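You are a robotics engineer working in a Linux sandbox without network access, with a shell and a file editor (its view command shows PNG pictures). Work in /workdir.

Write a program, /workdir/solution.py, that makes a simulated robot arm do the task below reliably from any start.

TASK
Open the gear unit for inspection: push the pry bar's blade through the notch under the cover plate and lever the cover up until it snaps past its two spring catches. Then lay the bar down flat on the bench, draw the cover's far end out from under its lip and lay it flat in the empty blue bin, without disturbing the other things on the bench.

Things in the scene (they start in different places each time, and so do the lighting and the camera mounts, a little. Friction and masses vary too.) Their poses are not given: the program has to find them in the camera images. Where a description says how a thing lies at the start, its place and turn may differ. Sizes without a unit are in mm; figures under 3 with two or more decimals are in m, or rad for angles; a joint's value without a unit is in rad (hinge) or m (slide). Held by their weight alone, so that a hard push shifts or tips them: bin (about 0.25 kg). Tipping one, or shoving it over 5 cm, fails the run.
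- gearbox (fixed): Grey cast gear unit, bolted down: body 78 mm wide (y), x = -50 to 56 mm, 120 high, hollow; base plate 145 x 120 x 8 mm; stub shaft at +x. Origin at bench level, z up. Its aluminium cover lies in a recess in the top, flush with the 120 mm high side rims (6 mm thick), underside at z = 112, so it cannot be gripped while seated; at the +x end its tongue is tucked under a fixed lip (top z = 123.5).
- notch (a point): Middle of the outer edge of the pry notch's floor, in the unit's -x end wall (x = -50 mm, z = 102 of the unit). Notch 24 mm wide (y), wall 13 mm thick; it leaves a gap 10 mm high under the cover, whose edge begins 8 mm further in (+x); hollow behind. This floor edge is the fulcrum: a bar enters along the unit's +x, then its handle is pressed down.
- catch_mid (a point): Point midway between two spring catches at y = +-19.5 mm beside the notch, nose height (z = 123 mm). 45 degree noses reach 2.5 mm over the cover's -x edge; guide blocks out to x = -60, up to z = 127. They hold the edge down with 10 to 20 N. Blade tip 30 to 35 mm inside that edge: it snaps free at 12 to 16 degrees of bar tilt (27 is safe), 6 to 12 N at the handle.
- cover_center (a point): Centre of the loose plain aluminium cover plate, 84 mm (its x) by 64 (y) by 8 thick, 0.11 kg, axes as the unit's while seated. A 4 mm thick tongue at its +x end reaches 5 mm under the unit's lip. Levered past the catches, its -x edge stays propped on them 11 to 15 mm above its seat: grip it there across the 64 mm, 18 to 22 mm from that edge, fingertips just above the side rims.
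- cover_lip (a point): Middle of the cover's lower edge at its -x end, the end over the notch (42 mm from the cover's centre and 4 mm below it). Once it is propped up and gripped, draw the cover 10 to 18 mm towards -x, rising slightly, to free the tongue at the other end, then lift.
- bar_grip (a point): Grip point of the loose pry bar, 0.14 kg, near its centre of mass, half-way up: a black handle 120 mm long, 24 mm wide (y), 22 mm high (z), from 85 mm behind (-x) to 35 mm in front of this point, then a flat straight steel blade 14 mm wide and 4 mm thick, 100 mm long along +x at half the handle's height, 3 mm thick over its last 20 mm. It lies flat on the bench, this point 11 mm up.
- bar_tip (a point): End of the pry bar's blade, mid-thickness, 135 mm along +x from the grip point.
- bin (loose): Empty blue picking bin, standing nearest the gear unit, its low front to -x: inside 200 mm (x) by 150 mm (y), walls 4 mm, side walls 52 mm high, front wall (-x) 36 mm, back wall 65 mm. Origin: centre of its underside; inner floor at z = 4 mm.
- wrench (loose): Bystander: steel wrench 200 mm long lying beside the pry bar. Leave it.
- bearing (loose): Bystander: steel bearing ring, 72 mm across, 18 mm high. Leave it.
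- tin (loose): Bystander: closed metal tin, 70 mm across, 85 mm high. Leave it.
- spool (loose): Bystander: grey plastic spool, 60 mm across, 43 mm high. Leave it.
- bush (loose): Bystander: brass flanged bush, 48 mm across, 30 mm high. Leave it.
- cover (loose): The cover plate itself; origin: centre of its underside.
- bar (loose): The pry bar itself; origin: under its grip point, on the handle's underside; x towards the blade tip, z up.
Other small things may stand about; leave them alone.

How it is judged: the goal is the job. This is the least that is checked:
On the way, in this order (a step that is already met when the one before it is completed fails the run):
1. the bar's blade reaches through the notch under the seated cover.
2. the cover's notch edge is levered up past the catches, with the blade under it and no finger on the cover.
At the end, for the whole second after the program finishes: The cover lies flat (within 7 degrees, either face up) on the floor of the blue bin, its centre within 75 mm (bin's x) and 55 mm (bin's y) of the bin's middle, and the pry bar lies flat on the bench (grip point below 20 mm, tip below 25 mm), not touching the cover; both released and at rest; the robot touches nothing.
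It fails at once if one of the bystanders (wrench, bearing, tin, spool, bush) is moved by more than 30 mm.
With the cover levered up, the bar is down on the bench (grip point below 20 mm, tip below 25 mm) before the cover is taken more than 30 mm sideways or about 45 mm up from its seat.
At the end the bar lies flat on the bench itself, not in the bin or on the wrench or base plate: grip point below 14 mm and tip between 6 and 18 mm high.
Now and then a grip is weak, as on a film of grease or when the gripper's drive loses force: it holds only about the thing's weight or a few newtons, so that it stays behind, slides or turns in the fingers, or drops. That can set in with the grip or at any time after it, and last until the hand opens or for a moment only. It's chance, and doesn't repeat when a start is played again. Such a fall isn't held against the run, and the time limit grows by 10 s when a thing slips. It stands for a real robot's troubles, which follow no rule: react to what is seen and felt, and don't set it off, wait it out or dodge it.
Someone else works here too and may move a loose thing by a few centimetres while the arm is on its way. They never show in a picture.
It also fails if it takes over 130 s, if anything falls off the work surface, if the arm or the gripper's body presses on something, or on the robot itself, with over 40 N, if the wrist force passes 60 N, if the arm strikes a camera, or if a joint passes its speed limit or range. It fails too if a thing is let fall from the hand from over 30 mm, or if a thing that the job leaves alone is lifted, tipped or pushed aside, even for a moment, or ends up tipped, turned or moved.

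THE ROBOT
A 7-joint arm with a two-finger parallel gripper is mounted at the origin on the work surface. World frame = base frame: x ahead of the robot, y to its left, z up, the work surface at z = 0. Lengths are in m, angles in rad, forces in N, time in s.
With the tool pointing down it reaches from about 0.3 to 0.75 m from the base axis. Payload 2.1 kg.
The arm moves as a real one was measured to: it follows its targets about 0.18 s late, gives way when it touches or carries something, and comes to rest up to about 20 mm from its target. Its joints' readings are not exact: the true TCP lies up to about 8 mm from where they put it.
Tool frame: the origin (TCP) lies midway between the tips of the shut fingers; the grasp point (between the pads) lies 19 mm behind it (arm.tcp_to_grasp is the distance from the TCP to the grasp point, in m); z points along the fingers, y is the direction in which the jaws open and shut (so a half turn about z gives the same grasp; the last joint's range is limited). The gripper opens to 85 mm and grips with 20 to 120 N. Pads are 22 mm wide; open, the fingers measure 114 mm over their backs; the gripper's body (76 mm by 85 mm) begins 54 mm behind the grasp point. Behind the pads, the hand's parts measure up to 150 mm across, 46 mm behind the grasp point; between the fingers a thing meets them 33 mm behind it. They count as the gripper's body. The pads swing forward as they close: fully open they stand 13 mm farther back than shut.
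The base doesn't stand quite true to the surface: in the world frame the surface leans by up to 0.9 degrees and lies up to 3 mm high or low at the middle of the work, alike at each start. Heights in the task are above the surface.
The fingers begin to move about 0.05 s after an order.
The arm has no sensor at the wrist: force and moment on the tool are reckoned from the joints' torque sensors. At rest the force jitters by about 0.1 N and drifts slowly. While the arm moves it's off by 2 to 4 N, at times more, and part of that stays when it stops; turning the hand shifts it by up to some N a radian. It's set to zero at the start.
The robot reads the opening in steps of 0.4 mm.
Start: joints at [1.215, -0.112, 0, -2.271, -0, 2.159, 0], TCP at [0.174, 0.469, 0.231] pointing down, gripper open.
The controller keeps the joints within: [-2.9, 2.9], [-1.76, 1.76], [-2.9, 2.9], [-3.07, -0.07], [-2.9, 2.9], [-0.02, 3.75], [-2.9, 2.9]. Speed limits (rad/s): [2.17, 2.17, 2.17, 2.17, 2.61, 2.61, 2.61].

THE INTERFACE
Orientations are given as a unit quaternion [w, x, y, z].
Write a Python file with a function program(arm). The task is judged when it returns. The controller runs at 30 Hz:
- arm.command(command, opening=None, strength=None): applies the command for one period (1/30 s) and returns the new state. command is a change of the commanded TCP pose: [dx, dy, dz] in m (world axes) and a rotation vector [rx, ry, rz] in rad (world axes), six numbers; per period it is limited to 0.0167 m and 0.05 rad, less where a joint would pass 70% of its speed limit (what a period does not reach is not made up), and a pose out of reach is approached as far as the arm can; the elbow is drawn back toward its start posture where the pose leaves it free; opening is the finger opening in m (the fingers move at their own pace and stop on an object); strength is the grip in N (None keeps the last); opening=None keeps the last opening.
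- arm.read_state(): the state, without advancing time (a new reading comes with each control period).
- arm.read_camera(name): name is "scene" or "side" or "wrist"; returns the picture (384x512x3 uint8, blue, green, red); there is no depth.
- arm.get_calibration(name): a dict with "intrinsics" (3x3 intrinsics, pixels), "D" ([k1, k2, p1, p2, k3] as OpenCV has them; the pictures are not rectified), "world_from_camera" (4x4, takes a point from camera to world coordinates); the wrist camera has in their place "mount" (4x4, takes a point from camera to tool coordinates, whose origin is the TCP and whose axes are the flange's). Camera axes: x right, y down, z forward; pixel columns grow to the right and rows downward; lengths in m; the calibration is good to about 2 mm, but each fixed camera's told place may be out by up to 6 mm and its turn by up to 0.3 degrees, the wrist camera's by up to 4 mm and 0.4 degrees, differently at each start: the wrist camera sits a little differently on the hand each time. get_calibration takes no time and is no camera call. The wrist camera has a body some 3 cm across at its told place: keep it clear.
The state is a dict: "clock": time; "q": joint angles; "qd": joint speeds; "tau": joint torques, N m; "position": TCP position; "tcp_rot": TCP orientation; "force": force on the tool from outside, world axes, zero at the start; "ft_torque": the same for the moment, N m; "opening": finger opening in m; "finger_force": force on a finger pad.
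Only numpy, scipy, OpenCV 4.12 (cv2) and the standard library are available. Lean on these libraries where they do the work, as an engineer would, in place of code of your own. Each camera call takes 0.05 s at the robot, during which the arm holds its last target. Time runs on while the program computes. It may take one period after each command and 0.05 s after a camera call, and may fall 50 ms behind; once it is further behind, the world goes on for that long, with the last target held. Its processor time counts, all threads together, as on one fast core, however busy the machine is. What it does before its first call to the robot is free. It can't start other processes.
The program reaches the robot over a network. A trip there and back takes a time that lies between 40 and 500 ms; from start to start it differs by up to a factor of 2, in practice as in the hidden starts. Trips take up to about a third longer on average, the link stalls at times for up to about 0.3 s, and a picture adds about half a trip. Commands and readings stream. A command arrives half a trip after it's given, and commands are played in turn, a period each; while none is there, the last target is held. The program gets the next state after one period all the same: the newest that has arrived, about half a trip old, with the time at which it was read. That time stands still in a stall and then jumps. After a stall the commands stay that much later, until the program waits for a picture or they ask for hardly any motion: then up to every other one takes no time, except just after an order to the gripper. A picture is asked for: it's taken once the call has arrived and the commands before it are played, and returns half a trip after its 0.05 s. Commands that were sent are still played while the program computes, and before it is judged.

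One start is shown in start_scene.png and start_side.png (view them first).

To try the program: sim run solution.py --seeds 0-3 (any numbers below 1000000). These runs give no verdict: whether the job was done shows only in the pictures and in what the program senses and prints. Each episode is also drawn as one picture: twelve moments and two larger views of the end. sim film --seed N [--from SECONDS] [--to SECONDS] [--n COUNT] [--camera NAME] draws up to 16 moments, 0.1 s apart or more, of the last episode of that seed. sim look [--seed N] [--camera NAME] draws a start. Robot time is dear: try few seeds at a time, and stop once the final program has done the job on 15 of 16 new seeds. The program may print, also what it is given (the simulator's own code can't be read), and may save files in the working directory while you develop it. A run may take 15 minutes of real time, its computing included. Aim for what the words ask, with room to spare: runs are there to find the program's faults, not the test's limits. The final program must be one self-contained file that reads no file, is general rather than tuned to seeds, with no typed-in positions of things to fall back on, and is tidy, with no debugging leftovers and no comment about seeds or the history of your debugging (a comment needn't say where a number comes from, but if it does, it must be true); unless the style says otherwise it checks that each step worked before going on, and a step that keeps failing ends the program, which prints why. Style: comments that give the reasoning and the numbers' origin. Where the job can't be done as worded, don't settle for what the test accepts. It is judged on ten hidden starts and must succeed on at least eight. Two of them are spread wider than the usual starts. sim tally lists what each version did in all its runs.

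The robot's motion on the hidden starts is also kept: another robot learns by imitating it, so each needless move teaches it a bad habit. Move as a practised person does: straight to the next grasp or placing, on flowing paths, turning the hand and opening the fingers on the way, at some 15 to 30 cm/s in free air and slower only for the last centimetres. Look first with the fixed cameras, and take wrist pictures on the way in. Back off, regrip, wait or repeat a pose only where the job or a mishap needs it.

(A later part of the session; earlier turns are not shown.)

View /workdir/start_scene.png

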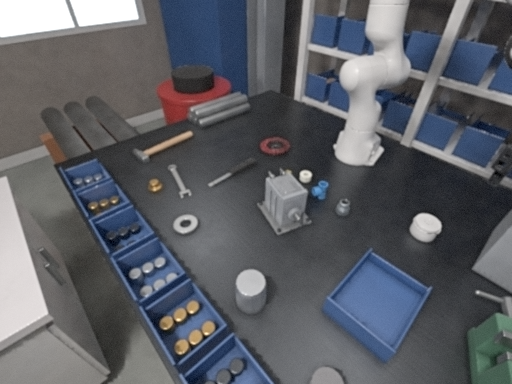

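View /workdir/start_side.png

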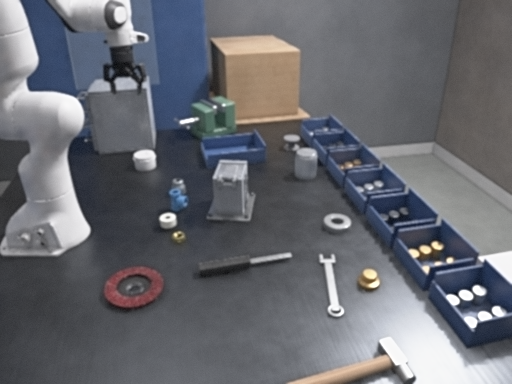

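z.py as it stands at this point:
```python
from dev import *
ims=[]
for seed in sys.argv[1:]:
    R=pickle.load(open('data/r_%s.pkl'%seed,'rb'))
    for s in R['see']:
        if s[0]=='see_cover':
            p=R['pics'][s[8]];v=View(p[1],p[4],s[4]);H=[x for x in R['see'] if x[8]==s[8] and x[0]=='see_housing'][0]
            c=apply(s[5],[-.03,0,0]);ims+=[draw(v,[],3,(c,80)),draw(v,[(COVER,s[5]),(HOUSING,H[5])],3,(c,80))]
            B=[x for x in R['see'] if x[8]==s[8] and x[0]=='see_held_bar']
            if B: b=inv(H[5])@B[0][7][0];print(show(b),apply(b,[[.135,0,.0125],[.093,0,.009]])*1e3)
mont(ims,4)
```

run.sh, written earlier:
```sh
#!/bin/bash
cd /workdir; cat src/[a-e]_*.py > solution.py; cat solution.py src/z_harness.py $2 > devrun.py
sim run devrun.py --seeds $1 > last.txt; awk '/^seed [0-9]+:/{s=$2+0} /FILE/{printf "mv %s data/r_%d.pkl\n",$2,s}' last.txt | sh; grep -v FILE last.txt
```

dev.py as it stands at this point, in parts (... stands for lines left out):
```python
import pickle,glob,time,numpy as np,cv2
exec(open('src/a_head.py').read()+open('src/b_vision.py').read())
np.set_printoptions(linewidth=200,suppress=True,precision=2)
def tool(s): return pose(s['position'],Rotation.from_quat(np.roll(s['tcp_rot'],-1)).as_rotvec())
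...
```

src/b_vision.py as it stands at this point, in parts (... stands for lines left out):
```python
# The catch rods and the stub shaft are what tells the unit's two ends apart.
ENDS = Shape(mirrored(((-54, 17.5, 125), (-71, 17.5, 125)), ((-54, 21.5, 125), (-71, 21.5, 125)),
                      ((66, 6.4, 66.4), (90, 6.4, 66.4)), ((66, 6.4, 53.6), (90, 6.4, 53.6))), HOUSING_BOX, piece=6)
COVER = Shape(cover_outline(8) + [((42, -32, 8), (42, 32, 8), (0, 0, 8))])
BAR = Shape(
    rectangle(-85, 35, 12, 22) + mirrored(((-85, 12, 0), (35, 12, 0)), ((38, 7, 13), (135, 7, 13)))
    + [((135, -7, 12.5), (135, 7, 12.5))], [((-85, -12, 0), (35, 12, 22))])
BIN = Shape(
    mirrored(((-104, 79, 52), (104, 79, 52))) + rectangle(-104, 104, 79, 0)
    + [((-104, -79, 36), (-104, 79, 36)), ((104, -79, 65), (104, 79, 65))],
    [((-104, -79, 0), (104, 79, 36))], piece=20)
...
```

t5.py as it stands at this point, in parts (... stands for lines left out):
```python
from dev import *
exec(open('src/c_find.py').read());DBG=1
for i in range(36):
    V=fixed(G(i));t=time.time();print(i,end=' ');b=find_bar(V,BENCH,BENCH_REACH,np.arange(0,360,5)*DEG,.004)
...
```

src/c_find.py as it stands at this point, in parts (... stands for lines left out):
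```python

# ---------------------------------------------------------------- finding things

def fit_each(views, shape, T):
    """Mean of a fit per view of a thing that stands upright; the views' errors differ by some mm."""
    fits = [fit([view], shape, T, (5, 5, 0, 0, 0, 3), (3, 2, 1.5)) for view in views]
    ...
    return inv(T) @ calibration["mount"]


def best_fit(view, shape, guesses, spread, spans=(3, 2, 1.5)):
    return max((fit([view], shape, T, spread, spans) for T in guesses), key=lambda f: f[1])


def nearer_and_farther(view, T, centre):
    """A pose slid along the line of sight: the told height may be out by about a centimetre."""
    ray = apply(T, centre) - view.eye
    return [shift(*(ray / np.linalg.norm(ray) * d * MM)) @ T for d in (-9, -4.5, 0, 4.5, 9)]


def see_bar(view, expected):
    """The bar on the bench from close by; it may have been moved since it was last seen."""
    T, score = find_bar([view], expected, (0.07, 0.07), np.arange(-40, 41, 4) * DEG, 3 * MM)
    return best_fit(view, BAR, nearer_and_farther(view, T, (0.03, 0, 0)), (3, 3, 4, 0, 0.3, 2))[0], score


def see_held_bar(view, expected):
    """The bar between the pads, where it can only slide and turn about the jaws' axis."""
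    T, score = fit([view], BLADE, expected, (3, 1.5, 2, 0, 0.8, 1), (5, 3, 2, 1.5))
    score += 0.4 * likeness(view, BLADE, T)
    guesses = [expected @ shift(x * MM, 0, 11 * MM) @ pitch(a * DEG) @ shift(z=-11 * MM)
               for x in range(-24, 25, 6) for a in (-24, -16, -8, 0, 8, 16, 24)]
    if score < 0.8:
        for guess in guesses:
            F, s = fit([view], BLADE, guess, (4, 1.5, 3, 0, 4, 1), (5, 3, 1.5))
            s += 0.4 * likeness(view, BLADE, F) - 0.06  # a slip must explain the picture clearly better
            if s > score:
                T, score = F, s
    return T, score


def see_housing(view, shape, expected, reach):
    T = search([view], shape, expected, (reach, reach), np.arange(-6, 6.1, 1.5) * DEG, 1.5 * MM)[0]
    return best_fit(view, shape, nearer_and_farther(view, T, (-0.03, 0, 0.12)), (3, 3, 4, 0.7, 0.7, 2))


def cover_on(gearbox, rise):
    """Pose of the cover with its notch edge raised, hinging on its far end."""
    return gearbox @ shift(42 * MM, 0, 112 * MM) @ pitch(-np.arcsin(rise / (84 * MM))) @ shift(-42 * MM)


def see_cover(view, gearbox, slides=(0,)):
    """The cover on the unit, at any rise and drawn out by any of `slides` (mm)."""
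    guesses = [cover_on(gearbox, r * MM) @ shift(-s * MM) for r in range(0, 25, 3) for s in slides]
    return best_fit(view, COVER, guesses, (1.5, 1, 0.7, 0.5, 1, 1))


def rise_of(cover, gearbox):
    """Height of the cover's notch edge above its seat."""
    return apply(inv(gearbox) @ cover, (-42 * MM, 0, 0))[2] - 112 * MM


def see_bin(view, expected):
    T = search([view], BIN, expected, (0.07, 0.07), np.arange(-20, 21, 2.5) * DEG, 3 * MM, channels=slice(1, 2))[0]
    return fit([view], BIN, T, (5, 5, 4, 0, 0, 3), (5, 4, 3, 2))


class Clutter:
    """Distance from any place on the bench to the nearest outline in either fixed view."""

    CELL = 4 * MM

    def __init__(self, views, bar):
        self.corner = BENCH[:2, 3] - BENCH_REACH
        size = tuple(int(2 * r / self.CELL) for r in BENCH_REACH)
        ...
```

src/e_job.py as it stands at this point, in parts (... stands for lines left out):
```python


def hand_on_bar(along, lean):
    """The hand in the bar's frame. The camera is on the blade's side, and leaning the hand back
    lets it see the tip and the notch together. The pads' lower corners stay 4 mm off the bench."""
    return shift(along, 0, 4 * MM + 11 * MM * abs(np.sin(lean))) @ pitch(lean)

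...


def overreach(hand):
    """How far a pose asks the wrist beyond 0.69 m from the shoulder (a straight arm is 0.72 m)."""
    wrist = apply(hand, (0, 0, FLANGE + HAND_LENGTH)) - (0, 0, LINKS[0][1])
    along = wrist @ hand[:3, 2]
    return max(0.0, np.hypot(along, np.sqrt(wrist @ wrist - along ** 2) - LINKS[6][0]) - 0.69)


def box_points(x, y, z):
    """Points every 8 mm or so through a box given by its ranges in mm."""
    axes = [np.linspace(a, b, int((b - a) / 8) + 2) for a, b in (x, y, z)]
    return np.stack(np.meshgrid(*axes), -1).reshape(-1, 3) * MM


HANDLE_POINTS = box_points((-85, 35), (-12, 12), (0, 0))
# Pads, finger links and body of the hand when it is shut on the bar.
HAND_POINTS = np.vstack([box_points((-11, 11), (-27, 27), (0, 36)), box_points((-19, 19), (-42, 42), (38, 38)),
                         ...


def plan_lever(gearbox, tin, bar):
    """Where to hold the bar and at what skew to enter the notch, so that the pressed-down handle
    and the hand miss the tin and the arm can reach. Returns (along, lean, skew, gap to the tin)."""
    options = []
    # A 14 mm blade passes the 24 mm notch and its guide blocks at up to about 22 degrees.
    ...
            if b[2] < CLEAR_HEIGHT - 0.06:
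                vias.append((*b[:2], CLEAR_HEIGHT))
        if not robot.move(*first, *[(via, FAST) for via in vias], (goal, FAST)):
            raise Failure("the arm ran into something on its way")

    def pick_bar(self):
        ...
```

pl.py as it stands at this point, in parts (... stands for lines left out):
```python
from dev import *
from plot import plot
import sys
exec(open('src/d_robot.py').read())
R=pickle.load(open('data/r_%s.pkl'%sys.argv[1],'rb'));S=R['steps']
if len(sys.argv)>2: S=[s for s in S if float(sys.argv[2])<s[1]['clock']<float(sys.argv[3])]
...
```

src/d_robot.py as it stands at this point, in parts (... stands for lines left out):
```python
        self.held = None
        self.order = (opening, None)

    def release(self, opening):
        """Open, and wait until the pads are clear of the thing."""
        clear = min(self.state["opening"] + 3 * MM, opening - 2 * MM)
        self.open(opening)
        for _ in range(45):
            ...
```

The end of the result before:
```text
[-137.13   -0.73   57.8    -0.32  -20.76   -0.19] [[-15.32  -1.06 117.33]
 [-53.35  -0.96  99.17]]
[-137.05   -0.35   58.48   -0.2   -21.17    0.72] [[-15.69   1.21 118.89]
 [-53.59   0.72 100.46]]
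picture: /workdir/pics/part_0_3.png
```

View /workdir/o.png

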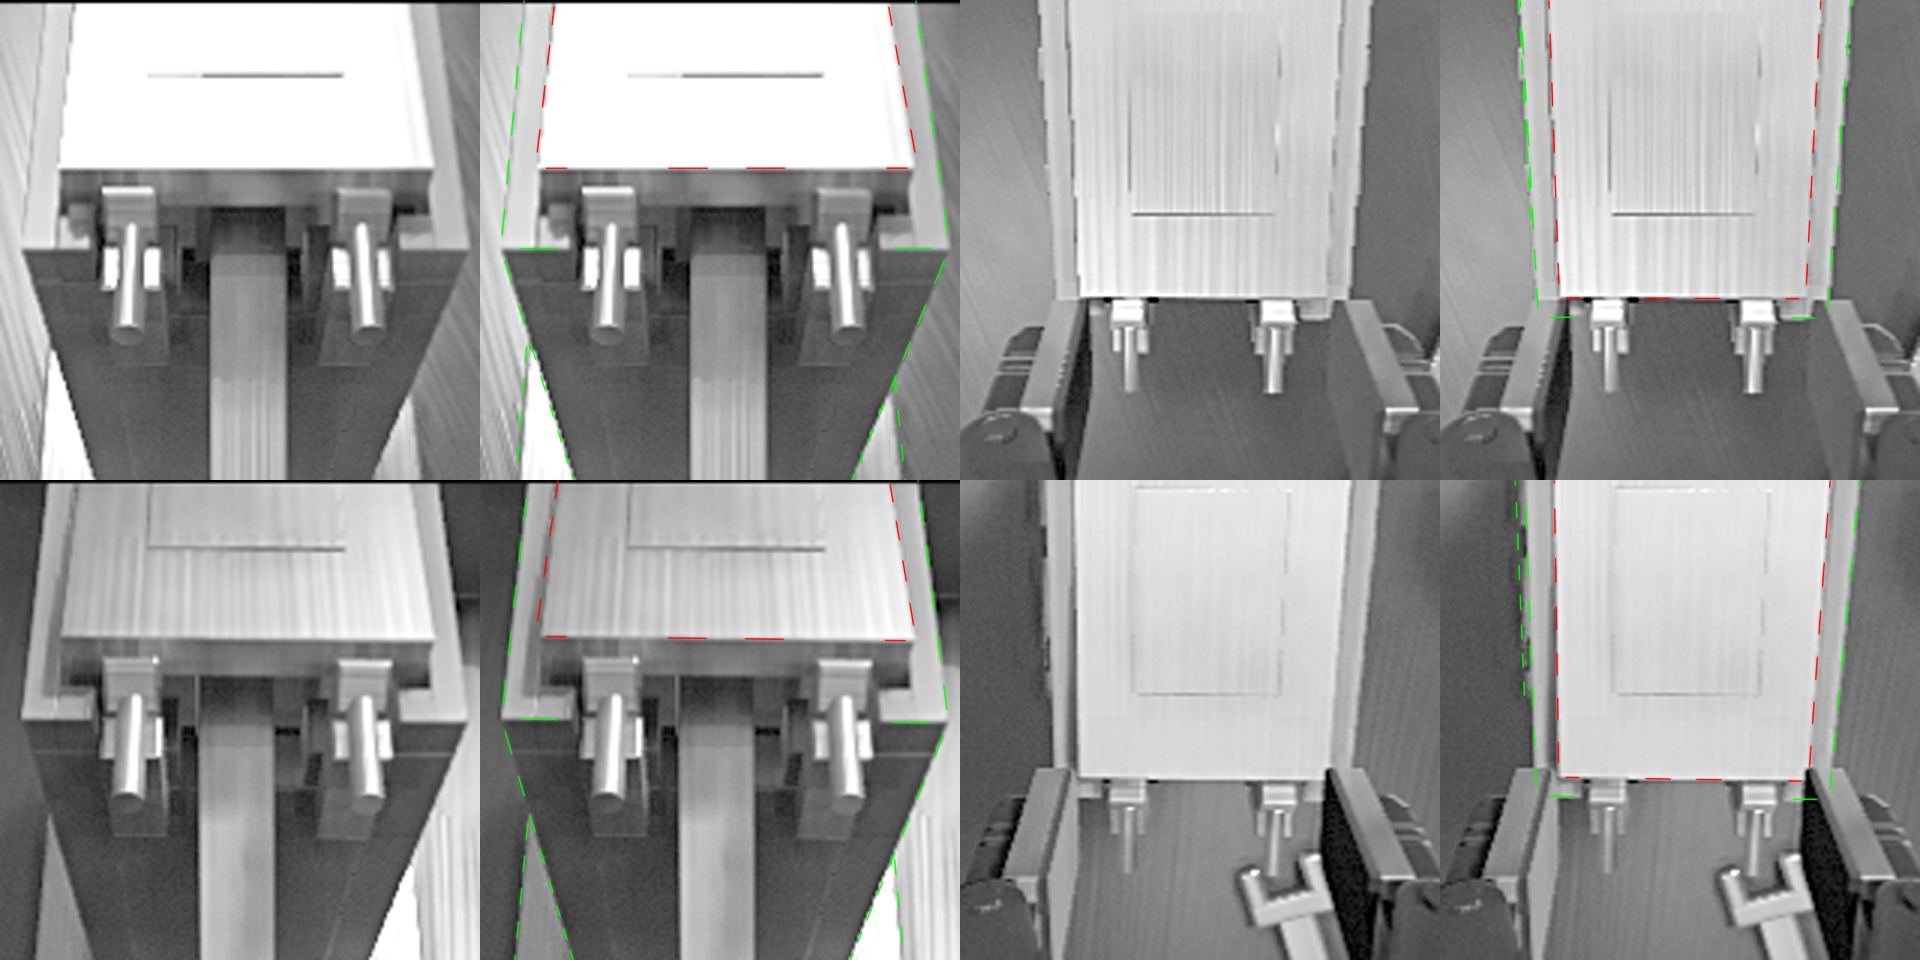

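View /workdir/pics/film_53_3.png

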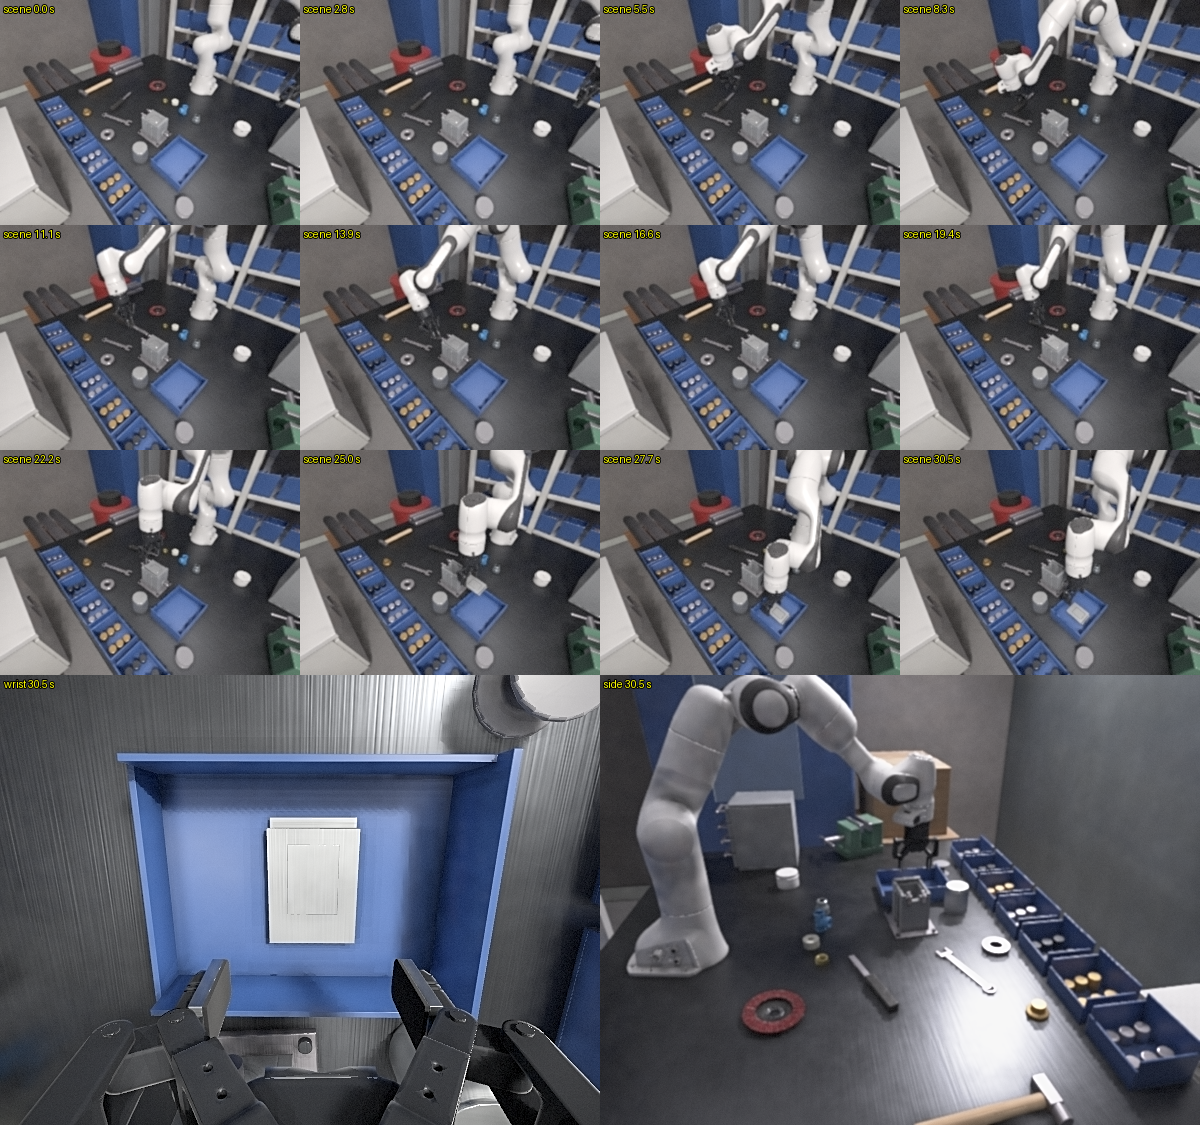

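```bash
cd /workdir; python3 - <<'E'
s=open('src/b_vision.py').read()
a=s.index("COVER = Shape(");b=s.index("# The bar's few")
s=s[:a]+'''COVER = Shape(cover_outline(8) + [((42, -32, 8), (42, 32, 8), (0, 0, 8))])
# The cover away from the unit: a bright plate, whichever way up.
PLATE = Shape(rectangle(-42, 42, 32, 8), contrasts=[
    [((x * 34, y * 24, 8), (x * 34, y * 42, 8)), ((x * 34, y * 24, 8), (x * 60, y * 24, 8))]
    for x in (-1, 1) for y in (-1, 1)])
'''+s[b:]
a=s.index("BLADE_EDGES =");b=s.index("HANDLE_BOX =")
s=s[:a]+'''SHOULDER = mirrored(((35, 0, 22), (35, 5, 22)), ((35, 5, 22), (35, 10, 22)))
BLADE_EDGES = SHOULDER + mirrored(((38, 7, 13), (135, 7, 13)), ((135, 0, 12.5), (135, 3, 12.5)),
                                  ((135, 3, 12.5), (135, 6, 12.5)))
'''+s[b:]
a=s.index("BLADE = Shape(");b=s.index("BIN = Shape")
s=s[:a]+'''# What the wrist camera sees of a held bar, and of one whose tip is under the cover.
SHOULDER_CONTRAST = [[((42, 0, 13), (28, 0, 22))]]
BLADE = Shape(BLADE_EDGES, HANDLE_BOX, contrasts=SHOULDER_CONTRAST)
STUB = Shape(SHOULDER + mirrored(((38, 7, 13), (80, 7, 13))), HANDLE_BOX, contrasts=SHOULDER_CONTRAST)
'''+s[b:]
open('src/b_vision.py','w').write(s)

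s=open('src/c_find.py').read()
a=s.index("def best_fit");b=s.index("def nearer")
s=s[:a]+'''def best_fit(view, shape, guesses, spread, spans=(3, 2, 1.5)):
    fits = [fit([view], shape, T, spread, spans) for T in guesses]
    return max(((T, score + 0.4 * likeness(view, shape, T)) for T, score in fits), key=lambda f: f[1])


'''+s[b:]
a=s.index("def see_bar(");b=s.index("def see_housing")
s=s[:a]+'''def see_bar(view, expected):
    """The bar on the bench from close by; it may have been moved since it was last seen."""
    T, _ = find_bar([view], expected, (0.07, 0.07), np.arange(-40, 41, 4) * DEG, 3 * MM)
    T, _ = best_fit(view, BAR, nearer_and_farther(view, T, (0.03, 0, 0)), (3, 3, 4, 0, 0.3, 2))
    return T, bar_score(view, T)


def see_in_hand(view, shape, expected, pivot, slides, turns):
    """A thing between the pads, where it can only slide (mm) and turn (degrees) about the jaws' axis."""
    steady = best_fit(view, shape, [expected], (3, 1.5, 2, 0.3, 0.8, 1), (5, 3, 2, 1.5))
    if steady[1] > 0.62 + 0.36 * bool(shape.contrasts):
        return steady
    guesses = [expected @ shift(*pivot) @ pitch(a * DEG) @ shift(*-np.array(pivot)) @ shift(x * MM)
               for x in slides for a in turns]
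    slipped = best_fit(view, shape, guesses, (4, 1.5, 3, 0.3, 4, 1), (5, 3, 1.5))
    return slipped if slipped[1] > steady[1] + 0.06 else steady  # a slip must explain it clearly better


def see_held_bar(view, expected, along):
    return see_in_hand(view, BLADE, expected, (along, 0, 15 * MM), range(-18, 19, 6), range(-21, 22, 7))


def see_held_cover(view, expected, along):
    return see_in_hand(view, COVER, expected, (along, 0, 5 * MM), range(-6, 19, 6), range(10, -81, -10))


def bar_at_notch(gearbox, skew, depth, height=0.0, tilt=0.0):
    """The bar with its tip `depth` past the fulcrum and its blade `height` above it.

    A skewed bar turns about a point 4 mm inside the notch, and `depth` is its leading corner's."""
    length = (depth - 4 * MM) / np.cos(skew) - 7 * MM * abs(np.tan(skew))
    return (gearbox @ shift(-50 * MM, 0, 102 * MM) @ pitch(tilt) @ shift(4 * MM) @ turn(skew)
            @ shift(length - 135 * MM, 0, height - 9 * MM))


def depth_of(bar, gearbox):
    return apply(inv(gearbox) @ bar, (135 * MM, 0, 11 * MM))[0] + 50 * MM


def hanging_bars(gearbox, skew, rise):
    """Poses of a bar that rests on the fulcrum with its tip against the cover's underside."""
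    poses = []
    for depth in np.arange(18, 70, 3) * MM:
        gap = 7 * MM + rise * (1 - (depth - 8 * MM) / COVER_HINGE)  # 10 mm, less the blade's 3
        poses.append(bar_at_notch(gearbox, skew, depth, tilt=np.arcsin(min(gap / depth, 0.55))))
    return poses


def see_bar_in_notch(view, gearbox, skew, rise):
    return best_fit(view, STUB, hanging_bars(gearbox, skew, rise), (2, 2, 1, 0, 1, 3), (4, 3, 1.5))


'''+s[b:]
a=s.index("def cover_on");b=s.index("def see_cover")
s=s[:a]+'''COVER_HINGE = 92 * MM  # from the notch edge to the end of the tongue, measured in wrist pictures


def cover_on(gearbox, rise):
    """Pose of the cover with its notch edge raised, hinging on the end of its tongue."""
    hinge = COVER_HINGE - 42 * MM
    return gearbox @ shift(hinge, 0, 112 * MM) @ pitch(-np.arcsin(rise / COVER_HINGE)) @ shift(-hinge)


'''+s[b:]
s=s.replace('''def see_bin(''','''def tilt_of(T):
    return np.arccos(min(T[2, 2], 1.0))


def see_loose_cover(view, plane, reach):
    """The cover lying on a plane, or leaning on something there."""
    T = search([view], PLATE, plane, reach, np.arange(-90, 90, 4) * DEG, 2.5 * MM)[0]
    flat = best_fit(view, PLATE, nearer_and_farther(view, T, (0, 0, 0)), (4, 4, 4, 1, 1, 3), (5, 3, 2, 1.5))
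    if flat[1] > 0.9:
        return flat
    # Raised at one side, it is nearer the camera as well.
    ray = (view.eye - T[:3, 3]) / (view.eye[2] - T[2, 3])
    leaning = [shift(*ray * 40 * MM * np.sin(angle)) @ T @ turn(side) @ pitch(angle) @ turn(-side)
               for side in np.arange(0, 360, 45) * DEG for angle in np.array([12, 24, 36]) * DEG]
    leaning = best_fit(view, PLATE, leaning, (6, 6, 8, 8, 8, 5), (8, 5, 3, 2, 1.5))
    return leaning if leaning[1] > flat[1] + 0.08 else flat


def find_cover(views, first_views):
    """A dropped cover, on the bench or in the bin: a bright plate where there was none at the start."""
    found = []
    inside = box_points((-30, 30), (-20, 20), (8, 8))
    for T in search(views, PLATE, BENCH, BENCH_REACH, np.arange(0, 180, 7.5) * DEG, 4 * MM, 12, 4 * MM):
        T, score, each = fit_each(views, PLATE, T)
        for view, first, F in zip(views, first_views, each):
            uv = view.project(apply(F, inside))
            brighter = np.median(view.sample(uv)[:, 0] - first.sample(uv)[:, 0])
            score += 0.2 * likeness(view, PLATE, F) + 0.2 * np.tanh(brighter / 0.2)
        found.append((T, score))
    return max(found, key=lambda f: f[1])


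def see_bin(''')
s=s.replace('''def fit_each(''','''def box_points(x, y, z):
    """Points every 8 mm or so through a box given by its ranges in mm."""
    axes = [np.unique(np.linspace(a, b, int((b - a) / 8) + 2)) for a, b in (x, y, z)]
    return np.stack(np.meshgrid(*axes), -1).reshape(-1, 3) * MM


def fit_each(''',1)
open('src/c_find.py','w').write(s)
s=open('src/d_robot.py').read()
s=s.replace('''    def release(self''','''    def loosen(self):
        """Hold with the least force, so that the thing can swivel in the pads as it is set down."""
        self.order = (0.0, 20.0)

    def release(self''')
s=s.replace("self.state[\"opening\"] + 3 * MM, opening - 2 * MM","self.state[\"opening\"] + 5 * MM, opening - 2 * MM")
open('src/d_robot.py','w').write(s)
E
cat > src/e_job.py <<'E'

# ---------------------------------------------------------------- planning

BAR_WIDTH, BAR_WEIGHT, BAR_STRENGTH = 24 * MM, 1.4, 115.0  # a firm grip: it takes part of the lever's moment
COVER_WIDTH, COVER_WEIGHT, COVER_STRENGTH = 64 * MM, 1.1, 70.0
BAR_OPENING = 42 * MM  # 9 mm to spare each side, yet clear of a wrench lying alongside
COVER_OPENING = 78 * MM
TIPS_BACK = 6 * MM  # at 64 mm of opening the fingertips stand this far behind the TCP (57 mm links)
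CLEAR_HEIGHT = 0.19  # m: a carried bar or the fingertips pass well over the unit's 127 mm
UP = np.array([0.0, 0.0, 1.0])
TOUCH = 10.0  # N: the force reading is off by 4 N or more in motion

# The cover's lower edge is past the noses at 11 mm of rise. Short of that their friction holds
# it up too, but it is not free. With the tip 35 mm inside the edge at mid-stroke (the arm gives
# by 2 or 3 mm), 24 degrees raise the edge by about 15 mm.
BLADE_DEPTH, LEVER_TILT = 46 * MM, 24 * DEG
PAST_CATCHES = 12.5 * MM


def above(T, height):
    return shift(z=height) @ T


def distance(A, B):
    return np.linalg.norm(A[:3, 3] - B[:3, 3])


def hand_on_bar(along, lean):
    """The hand in the bar's frame. The camera is on the blade's side, and leaning the hand back
    lets it see the tip and the notch together. The pads' lower corners stay 5 mm off the bench."""
    return shift(along, 0, 5 * MM + 11 * MM * abs(np.sin(lean))) @ pitch(lean)


def overreach(hand):
    """How far a pose asks the wrist beyond 0.69 m from the shoulder (a straight arm is 0.72 m)."""
    wrist = apply(hand, (0, 0, FLANGE + HAND_LENGTH)) - (0, 0, LINKS[0][1])
    along = wrist @ hand[:3, 2]
    return max(0.0, np.hypot(along, np.sqrt(wrist @ wrist - along ** 2) - LINKS[6][0]) - 0.69)


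HANDLE_POINTS = box_points((-85, 35), (-12, 12), (0, 0))
# Pads, finger links and body of the hand when it is shut on the bar.
HAND_POINTS = np.vstack([box_points((-11, 11), (-27, 27), (0, 36)), box_points((-19, 19), (-42, 42), (38, 38)),
                         box_points((-19, 19), (-65, 65), (62, 62)), box_points((-38, 38), (-43, 43), (73, 73))])


def gap_to_tin(points, tin):
    sideways = np.linalg.norm(points[:, :2] - tin, axis=1) - TIN_RADIUS
    return np.maximum(sideways, points[:, 2] - TIN_HEIGHT).min()


def plan_lever(gearbox, tin, bar):
    """Where to hold the bar and at what skew to enter the notch, so that the pressed-down handle
    and the hand miss the tin and the arm can reach. Returns (along, lean, skew, gap to the tin)."""
    options = []
    # A 14 mm blade passes the 24 mm notch and its guide blocks at up to about 22 degrees.
    for skew in np.array([0, 5, -5, 10, -10, 14, -14, 18, -18, 21, -21]) * DEG:
        pressed = bar_at_notch(gearbox, skew, BLADE_DEPTH, tilt=LEVER_TILT + 2 * DEG)
        handle_gap = gap_to_tin(apply(pressed, HANDLE_POINTS), tin)
        for along in np.array([12, -25, -60]) * MM:
            for lean in np.array([18, 10, 2]) * DEG:
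                grasp = hand_on_bar(along, lean)
                gap = min(handle_gap, gap_to_tin(apply(pressed @ grasp, HAND_POINTS), tin))
                stretch = overreach(pressed @ grasp) + overreach(bar @ grasp)
                cost = (abs(skew) / DEG + (12 - along / MM) / 6 + (18 - lean / DEG) / 2
                        + 4 * max(0, 10 - gap / MM) + 3 * stretch / MM)
                options.append((cost, along, lean, skew, gap))
                if cost < 1e-6:
                    return options[-1][1:]
    return min(options)[1:]


def plan_bar_place(clutter, gearbox, tin, along, start):
    """The clear place behind the notch that takes the least travel and turning from `start`, or None."""
    grid = start[:2, 3] + np.stack(np.meshgrid(*[np.arange(-0.3, 0.301, 0.015)] * 2), -1).reshape(-1, 2)
    spine = np.arange(-85, 136, 20)[:, None] * MM
    best, least = None, np.inf
    for swing in np.arange(-90, 91, 15) * DEG:
        R = turn(heading(start) + swing)
        line = grid[:, None] + spine * R[:2, 0]
        fingers = grid + along * R[:2, 0]
        radius = np.linalg.norm(fingers, axis=1)
        coming_down = 0.3 * (start[:2, 3] + spine * start[:2, 0]) + 0.7 * line
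        # 25 mm to spare round the bar and the fingers, more where the wide hand passes the tin.
        clear = ((clutter.room(line).min(1) > 37 * MM) & (clutter.room(fingers) > 60 * MM)
                 & (radius > 0.36) & (radius < 0.66) & (np.linalg.norm(fingers - tin, axis=1) > 0.14)
                 & (np.linalg.norm(coming_down - tin, axis=2).min(1) > 0.09)
                 & (((line - gearbox[:2, 3]) @ gearbox[:2, 0]).max(1) < -0.095))
        cost = np.where(clear, np.linalg.norm(grid - start[:2, 3], axis=1) + 0.15 * abs(swing), np.inf)
        if cost.min() < least:
            best, least = shift(*grid[cost.argmin()]) @ R, cost.min()
    return best


# ---------------------------------------------------------------- the job

def attempts(count, what):
    """Counts the tries of a step, and ends the program when they are used up."""
    yield from range(count)
    raise Failure(f"{what} failed {count} times")


class Job:
    """The steps, and what is known so far of where things are.

    The scores that decide whether a thing was really seen are set between those of true and of
    false matches in recorded pictures."""

    def __init__(self, robot):
        self.robot = robot
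        robot.mount = correct_mount(robot.picture("wrist"), robot.calibration["wrist"])
        for _ in attempts(3, "finding the gear unit, the bar and the bin"):
            self.first_views = views = robot.fixed_views()
            self.gearbox, gearbox_score = find_gearbox(views)
            self.bar, bar_score_ = find_bar(views, BENCH, BENCH_REACH, ALL_ROUND, 4 * MM)
            self.bin, bin_score = find_bin(views, BENCH, BENCH_REACH, 7 * MM)
            if gearbox_score > 0.35 and bar_score_ > 0.55 and bin_score > 0.25:
                break
        self.tin = find_tin(views)
        self.clutter = Clutter(views, self.bar)
        self.along, self.lean, self.skew, gap = plan_lever(self.gearbox, self.tin, self.bar)
        if gap < 2 * MM:
            raise Failure("the tin stands where the handle must go down, and it may not be moved")
        self.rise = 0.0  # of the cover's notch edge
        self.hanging = False  # the bar was left with its blade in the notch
        self.bar_home = None  # where the bar was first picked up
        self.grasp = None  # the hand in the frame of the thing it holds
        self.cover = None  # its pose once it has been seen away from its hinge

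    def run(self):
        for _ in attempts(2, "keeping the cover propped up"):
            self.open_cover()
            self.put_bar_away()
            if self.move_cover():
                return

    def travel(self, goal, *first):
        """To `goal`, by the waypoints `first` and then over everything on the bench."""
        a = (first[-1][0] if first else self.robot.aim)[:3, 3]
        b = goal[:3, 3]
        vias = []
        if np.linalg.norm((b - a)[:2]) > 0.08:
            if a[2] < CLEAR_HEIGHT - 0.03:
                vias.append((*a[:2], CLEAR_HEIGHT + 0.01))
            middle = (a + b)[:2] / 2
            if np.linalg.norm(middle) < 0.36:  # bow outwards round the robot's base
                vias.append((*(middle * 0.42 / np.linalg.norm(middle)), CLEAR_HEIGHT + 0.02))
            if b[2] < CLEAR_HEIGHT - 0.06:
                vias.append((*b[:2], CLEAR_HEIGHT))
        if not self.robot.move(*first, *[(via, FAST) for via in vias], (goal, FAST)):
            raise Failure("the arm ran into something on its way")

    def lift_off(self):
        """The first waypoint of a move from among things: straight up."""
        return [(above(self.robot.aim, 0.04), FAST)] if self.robot.aim[2, 3] < CLEAR_HEIGHT - 0.04 else []

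    def come_down(self, target, *first):
        """Onto `target` from straight above, slowly at the end. False if something is in the way."""
        return self.robot.move(*first, (above(target, 0.03), 0.16), (above(target, 0.012), NEAR), (target, FINE),
                               guard=TOUCH, direction=UP)

    def stand_clear(self):
        """Raise the empty hand, so that the fixed cameras see what lies under it."""
        if self.robot.aim[2, 3] < CLEAR_HEIGHT:
            self.travel(above(self.robot.aim, CLEAR_HEIGHT + 0.02 - self.robot.aim[2, 3]))
        return self.robot.fixed_views()

    # ------------------------------------------------------------ the bar

    def search_for_bar(self):
        """After a mishap: it lies on the bench or hangs in the notch."""
        views = self.stand_clear()
        self.bar, score = find_bar(views, BENCH, BENCH_REACH, ALL_ROUND, 4 * MM)
        self.hanging = False
        for rise in (self.rise, self.rise + 8 * MM):  # a hanging bar lifts a free cover further
            for T in hanging_bars(self.gearbox, self.skew, rise):
                T, _, each = fit_each(views, BAR, T)
                hanging_score = np.mean([bar_score(*pair) for pair in zip(views, each)])
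                if hanging_score > score:
                    self.bar, score, self.hanging = T, hanging_score, True
        return score

    def lost_bar(self):
        print("The bar slipped out of the hand.")
        self.robot.open(BAR_OPENING)
        # If it merely stayed behind, the wrist camera finds it on the way back down.
        if self.hanging or np.linalg.norm((self.robot.hand() - self.bar)[:2, 3]) > 0.08:
            self.search_for_bar()

    def close_on_bar(self):
        robot = self.robot
        if not robot.grip(BAR_WIDTH, BAR_WEIGHT, BAR_STRENGTH):
            robot.release(BAR_OPENING)
            return False
        # The pads centre and square the handle; its place along them and its pitch remain.
        x, _, z, _, nose_down, _ = coordinates(inv(self.bar) @ robot.hand())
        self.grasp = shift(x, 0, z) @ pitch(-nose_down)
        return True

    def pick_bar(self):
        robot = self.robot
        for attempt in attempts(4, "picking up the bar"):
            lean = min(self.lean, 42 * DEG - elevation(self.bar))
            grasp = hand_on_bar(self.along, lean)
            robot.open(BAR_OPENING)
            self.travel(above(self.bar @ grasp, 0.07), *(self.lift_off() if attempt else []))
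            view = robot.look()
            if self.hanging:
                self.look_at_unit(view)
                bar, score = see_bar_in_notch(view, self.gearbox, self.skew, self.rise)
            else:
                bar, score = see_bar(view, self.bar)
            if score < 0.7:
                self.search_for_bar()
                continue
            self.bar = bar
            if self.bar_home is None:
                self.bar_home = level(bar)
            if self.come_down(bar @ grasp) and self.close_on_bar():
                return

    def at_notch(self, depth, height=0.0, tilt=0.0):
        return bar_at_notch(self.gearbox, self.skew, depth, height, tilt) @ self.grasp

    def way_out(self):
        """Waypoints that level the bar and draw it back out of the notch."""
        bar = inv(self.gearbox) @ self.robot.aim @ inv(self.grasp)
        depth = depth_of(bar, np.eye(4))
        first = [(self.at_notch(depth - 10 * MM, 1.5 * MM, elevation(bar) / 2), NEAR)] * (depth > 20 * MM)
        return first + [(self.at_notch(-5 * MM, 4 * MM, elevation(bar) / 8), 0.15), (self.at_notch(-40 * MM, 8 * MM), FAST)]

    def look_at_unit(self, view):
        self.gearbox, _ = see_housing(view, HOUSING, self.gearbox, 15 * MM)
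        self.rise = max(0.0, rise_of(see_cover(view, self.gearbox)[0], self.gearbox))

    def insert(self):
        """Bring the blade into the notch. False if the bar has shifted too far in the hand for that."""
        robot = self.robot
        first, trim = self.lift_off(), 0.0
        for _ in attempts(4, "getting the blade into the notch"):
            # From here the camera, whose view ends 16 degrees ahead of the fingers' direction,
            # sees the unit's top up to its middle. The blade is 25 mm above the catches.
            camera = self.grasp @ FLIP @ robot.mount
            ahead = camera[0, 3] + (camera[2, 3] + 23 * MM) * np.tan(elevation(self.grasp) + 16 * DEG)
            self.travel(self.at_notch(max(0.0, 180 * MM - ahead), 50 * MM), *first)
            view = robot.look()
            expected = robot.hand() @ inv(self.grasp)
            bar, score = see_held_bar(view, expected, self.grasp[0, 3])
            self.grasp = inv(bar) @ robot.hand()
            if score < 0.7 or abs(elevation(inv(expected) @ bar)) > 8 * DEG or self.grasp[0, 3] > 24 * MM:
                return False
            gearbox, score = see_housing(view, HOUSING if self.rise > 2 * MM else GEARBOX, self.gearbox, 25 * MM)
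            first = []
            if score < 0.35:
                continue
            self.gearbox = gearbox
            # The notch is open from above for its first 8 mm. Gliding down through that stretch
            # clears the floor's edge and then the cover's edge by some 5 mm each.
            path = [(-5, 36, 0.15), (-5, 12, NEAR), (5, 2.5, FINE), (16, 2, FINE), (BLADE_DEPTH / MM, 1.5, NEAR)]
            if robot.move(*[(self.at_notch(d * MM, h * MM + trim), speed) for d, h, speed in path], guard=TOUCH):
                self.hanging = True
                return True
            stop = depth_of(robot.aim @ inv(self.grasp), self.gearbox)
            trim += 3 * MM if stop < 4 * MM else -3 * MM  # against the wall it was too low
            print("The blade met an edge at the notch; trying again.")
            first = [(robot.aim @ inv(self.grasp) @ shift(-max(stop, 0) - 8 * MM) @ self.grasp, NEAR)]

    def lever(self):
        """Press the handle down, and see how far the cover rose. True if it is past the catches."""
        robot = self.robot

        def tilt_at(hand):
            return elevation(inv(self.gearbox) @ hand @ inv(self.grasp))

        def press(hand):
            # Bear down while the catches resist (6 to 12 N at the grip point, from the blade's
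            # touch to the snap); else the pads would have to twist the whole moment.
            return np.interp(tilt_at(hand) / DEG, (3, 10, 15, 21), (0, 8, 8, 1.5)) * 0.078 / (0.09 - self.along)

        for tilt in (LEVER_TILT, LEVER_TILT + 3 * DEG):
            stroke = np.linspace(tilt_at(robot.aim), tilt, 4)[1:]
            robot.move(*[(self.at_notch(BLADE_DEPTH, 0, t), 0.075) for t in stroke], press=press)
            view = robot.look(touching=True)
            housing, _ = see_housing(view, HOUSING, self.gearbox, 8 * MM)
            self.rise = max(0.0, rise_of(see_cover(view, housing)[0], housing))
            if self.rise > PAST_CATCHES:
                return True
            if self.rise < 7 * MM:
                break
        return False

    def regrip_in_notch(self):
        """Renew the grip where the bar is: a blade well under the held-down cover carries it."""
        robot = self.robot
        view = robot.look(touching=True)
        housing, housing_score = see_housing(view, HOUSING, self.gearbox, 8 * MM)
        bar, score = see_bar_in_notch(view, housing, self.skew, self.rise)
        if housing_score < 0.35 or score < 0.85 or depth_of(bar, housing) < 28 * MM or self.rise > 9 * MM:
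            return False
        print("The cover did not come up; taking a new grip on the bar.")
        self.bar = bar
        robot.release(BAR_OPENING)
        if not (robot.move((bar @ hand_on_bar(self.along, self.lean), NEAR), guard=TOUCH) and self.close_on_bar()):
            raise Slipped
        return True

    def open_cover(self):
        robot = self.robot
        for _ in attempts(5, "levering the cover past the catches"):
            try:
                if not robot.held:
                    self.pick_bar()
                if not self.hanging and not self.insert():
                    print("The bar has shifted in the hand; setting it down for a new grip.")
                    self.lay_bar_down([(robot.aim @ inv(self.grasp) @ shift(-0.08) @ self.grasp, FAST)], shifted=True)
                    continue
                if self.lever() or (self.regrip_in_notch() and self.lever()):
                    return
                self.lay_bar_down(self.way_out(), shifted=True)
            except Slipped:
                self.lost_bar()

    def lay_bar_down(self, first, shifted=False):
        """Leave by the waypoints `first` and set the bar on the bench. True if it is then seen lying flat."""
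        robot = self.robot
        start = first[-1][0] @ inv(self.grasp)
        place = plan_bar_place(self.clutter, self.gearbox, self.tin, self.grasp[0, 3], start)
        if place is None:  # the bench is full behind the notch: back where it came from, over the top
            place = self.bar_home
            first = first + [(above(first[-1][0], 0.07), FAST), (above(place @ self.grasp, CLEAR_HEIGHT), FAST)]
        place = above(place, self.bar_home[2, 3] - place[2, 3])
        if shifted:
            self.grasp = hand_on_bar(self.along, self.lean)
        target = above(place @ self.grasp, -2 * MM)  # 2 mm of spring make sure that it touches
        if not self.come_down(target, *first, (above(target, 0.11), FAST)):
            if robot.aim[2, 3] - target[2, 3] > 8 * MM:
                # One end came down first, so the bar has turned in the pads: let it swivel back.
                robot.loosen()
                if not robot.move((target, FINE), guard=2 * TOUCH) and robot.aim[2, 3] - target[2, 3] > 20 * MM:
                    raise Failure("the bar cannot be brought down to the bench")
        self.bar, self.hanging = place, False
        robot.release(BAR_OPENING)
        self.bar, score = see_bar(robot.look(touching=True), place)
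        return score > 0.7 and self.lies_clear()

    def lies_clear(self):
        """Whether the bar is on the bench with nothing under its handle (the blade overhangs low things)."""
        handle = apply(self.bar, HANDLE_POINTS)[:, :2]
        return not self.hanging and self.clutter.room(handle).min() > 0

    def put_bar_away(self):
        robot = self.robot
        for _ in attempts(4, "laying the bar down"):
            try:
                if not robot.held:
                    self.pick_bar()
                if self.lay_bar_down(self.way_out() if self.hanging else [(above(robot.aim, 0.14), FAST)]):
                    return
            except Slipped:
                print("The bar slipped out of the hand.")
                robot.open(BAR_OPENING)
            if self.search_for_bar() > 0.7 and self.lies_clear():
                return

    # ------------------------------------------------------------ the cover

    def pick_cover_from_unit(self, disturbed):
        """Grip the propped cover, and return the waypoints that draw it from under the lip.

        None if there is no grip; self.cover is then None too if the cover is not on the unit."""
        robot = self.robot
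        # 20 mm from the edge, fingertips 2 mm above the 120 mm rims.
        def hand_for(cover):
            x, y, z = apply(inv(self.gearbox) @ cover, (-22 * MM, 0, 0))
            return self.gearbox @ shift(x, y, max(z, 122 * MM) - TIPS_BACK) @ turn(heading(inv(self.gearbox) @ cover))

        self.travel(above(hand_for(cover_on(self.gearbox, 13 * MM)), 0.05), *self.lift_off())
        view = robot.look()
        self.gearbox, _ = see_housing(view, HOUSING, self.gearbox, 15 * MM)
        cover, score = see_cover(view, self.gearbox, range(0, 25, 4) if disturbed else (0,))
        if disturbed and score < 0.55:
            cover, score = see_loose_cover(view, self.gearbox @ shift(z=122 * MM), (0.05, 0.04))
            score -= 0.3
        if score < 0.45:
            self.cover = None
            return None
        self.cover, self.rise = cover, rise_of(cover, self.gearbox)
        if self.rise < 4 * MM or not self.come_down(hand_for(cover)) or not self.close_on_cover():
            return None
        # The edge goes up 3 mm more to clear the guide blocks, while the tongue stays down.
        drawn = cover_on(self.gearbox, self.rise)[:3, 3] - cover[:3, 3]
        rest = max(0.0, 16 * MM - drawn @ self.gearbox[:3, 0])
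        raised = cover @ shift(50 * MM) @ pitch(-3 * MM / COVER_HINGE) @ shift(-50 * MM)
        return [(raised @ shift(-0.2 * rest) @ self.grasp, FINE), (raised @ shift(-0.8 * rest) @ self.grasp, FINE),
                (above(raised @ shift(-rest), 3 * MM) @ self.grasp, NEAR),
                (above(raised @ shift(-rest), 0.06) @ self.grasp, FAST)]

    def close_on_cover(self):
        robot = self.robot
        if not robot.grip(COVER_WIDTH, COVER_WEIGHT, COVER_STRENGTH):
            robot.release(COVER_OPENING)
            return False
        x, _, z, _, nose_down, _ = coordinates(inv(self.cover) @ robot.hand())
        self.grasp = shift(x, 0, z) @ pitch(-nose_down)
        return True

    def in_bin(self, cover):
        x, y, z = (inv(self.bin) @ cover)[:3, 3]
        return abs(x) < 70 * MM and abs(y) < 48 * MM and z < 14 * MM and tilt_of(cover) < 5 * DEG

    def pick_loose_cover(self):
        """Grip a dropped cover at its middle. Returns the first waypoints of carrying it, or None."""
        robot = self.robot

        def hand_for(cover):
            if abs(wrap(heading(cover) - heading(robot.aim))) > np.pi / 2:
                cover = cover @ turn(np.pi)
            self.cover = cover
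            return cover @ shift(z=2 * MM - TIPS_BACK)

        self.travel(above(level(hand_for(self.cover)), 0.1), *self.lift_off())
        cover, score = see_loose_cover(robot.look(), level(self.cover), (0.04, 0.04))
        if score < 0.6:
            self.cover = None
            return None
        target = hand_for(cover)
        if self.in_bin(cover) or not self.come_down(target, (above(target, 0.06), FAST)) or not self.close_on_cover():
            return None
        return self.lift_off()

    def put_cover_in_bin(self, first):
        """Carry the cover to the bin and lay it down. Returns its pose as seen afterwards, or None."""
        robot = self.robot
        # Jaws along the bin's 200 mm, where the hand has room.
        way_round = turn(np.copysign(np.pi / 2, wrap(heading(self.cover) - heading(self.bin))))
        for _ in attempts(3, "lowering the cover into the bin"):
            self.travel(above(self.bin @ way_round @ self.grasp, 0.145), *first)
            view = robot.look()
            seen, score = see_bin(view, self.bin)
            self.bin = seen if score > 0.3 else find_bin(robot.fixed_views(), self.bin, (0.1, 0.1), 5 * MM)[0]
            expected = robot.hand() @ inv(self.grasp)
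            cover, _ = see_held_cover(view, expected, self.grasp[0, 3])
            droop = -elevation(inv(expected) @ cover)
            place = self.bin @ way_round @ shift(z=4 * MM)
            target = above(place @ self.grasp, -1 * MM)
            if droop < 8 * DEG:
                down = self.come_down(target, (above(target, 0.08), FAST))
            else:
                # It has swung down in the pads: set its low end on the floor and lay it over about that.
                print("The cover has turned in the hand; laying it down over its low end.")
                reach = 50 * MM - (inv(cover) @ robot.hand())[0, 3]
                arc = [shift(*(place[:3, 0] * reach * (1 - np.cos(a)) + UP * reach * np.sin(a))) @ target
                       for a in droop * np.array([1, 0.7, 0.35, 0])]
                robot.move((above(arc[0], 0.04), FAST), (above(arc[0], 3 * MM), FINE), guard=TOUCH, direction=UP)
                robot.loosen()
                down = robot.move(*[(T, FINE) for T in arc[1:]], guard=TOUCH, direction=UP)
            if down or robot.aim[2, 3] - target[2, 3] < 15 * MM:
                break
            first = self.lift_off()
        robot.release(COVER_OPENING)
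        self.travel(above(robot.aim, 0.09))
        cover, score = see_loose_cover(robot.look(), place, (0.07, 0.07))
        return cover if score > 0.6 else None

    def move_cover(self):
        """From the unit into the bin. False if the cover has dropped back onto its seat."""
        robot = self.robot
        on_unit = True
        for attempt in attempts(6, "bringing the cover into the bin"):
            try:
                robot.open(COVER_OPENING)
                first = self.pick_cover_from_unit(attempt > 0) if on_unit else self.pick_loose_cover()
                if first is not None:
                    self.cover, on_unit = self.put_cover_in_bin(first), False
                elif on_unit and self.cover is not None and self.rise < 4 * MM:
                    return False
            except Slipped:
                print("The cover slipped out of the hand.")
                robot.open(COVER_OPENING)
                # Near the unit it has most likely stayed on it, and the wrist camera will tell.
                on_unit = np.linalg.norm((robot.hand() - self.gearbox)[:2, 3]) < 0.09
                if on_unit:
                    continue
                self.cover = None
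            if self.cover is None:
                self.cover, score = find_cover(self.stand_clear(), self.first_views)
                on_unit = score < 0.6
            elif self.in_bin(self.cover):
                return True


def program(arm):
    try:
        Job(Robot(arm)).run()
    except Failure as why:
        print(f"Stopped: {why}.")
    else:
        print("Done: the cover is in the bin and the bar on the bench.")
E
echo 'ALL_ROUND = np.arange(0, 360, 5) * DEG' >> src/b_vision.py
cat >> src/z_harness.py <<'E'
_pl=plan_lever
def plan_lever(*a):
    r=_pl(*a);print('plan along %.0f lean %.0f skew %.0f gap %.0f'%(r[0]/MM,r[1]/DEG,r[2]/DEG,r[3]/MM));return r
_ro=rise_of
def rise_of(*a):
    r=_ro(*a);print('      RISE %.1f'%(r/MM));return r
E
./run.sh 1-4; python3 z.py 1 2 3 4
```

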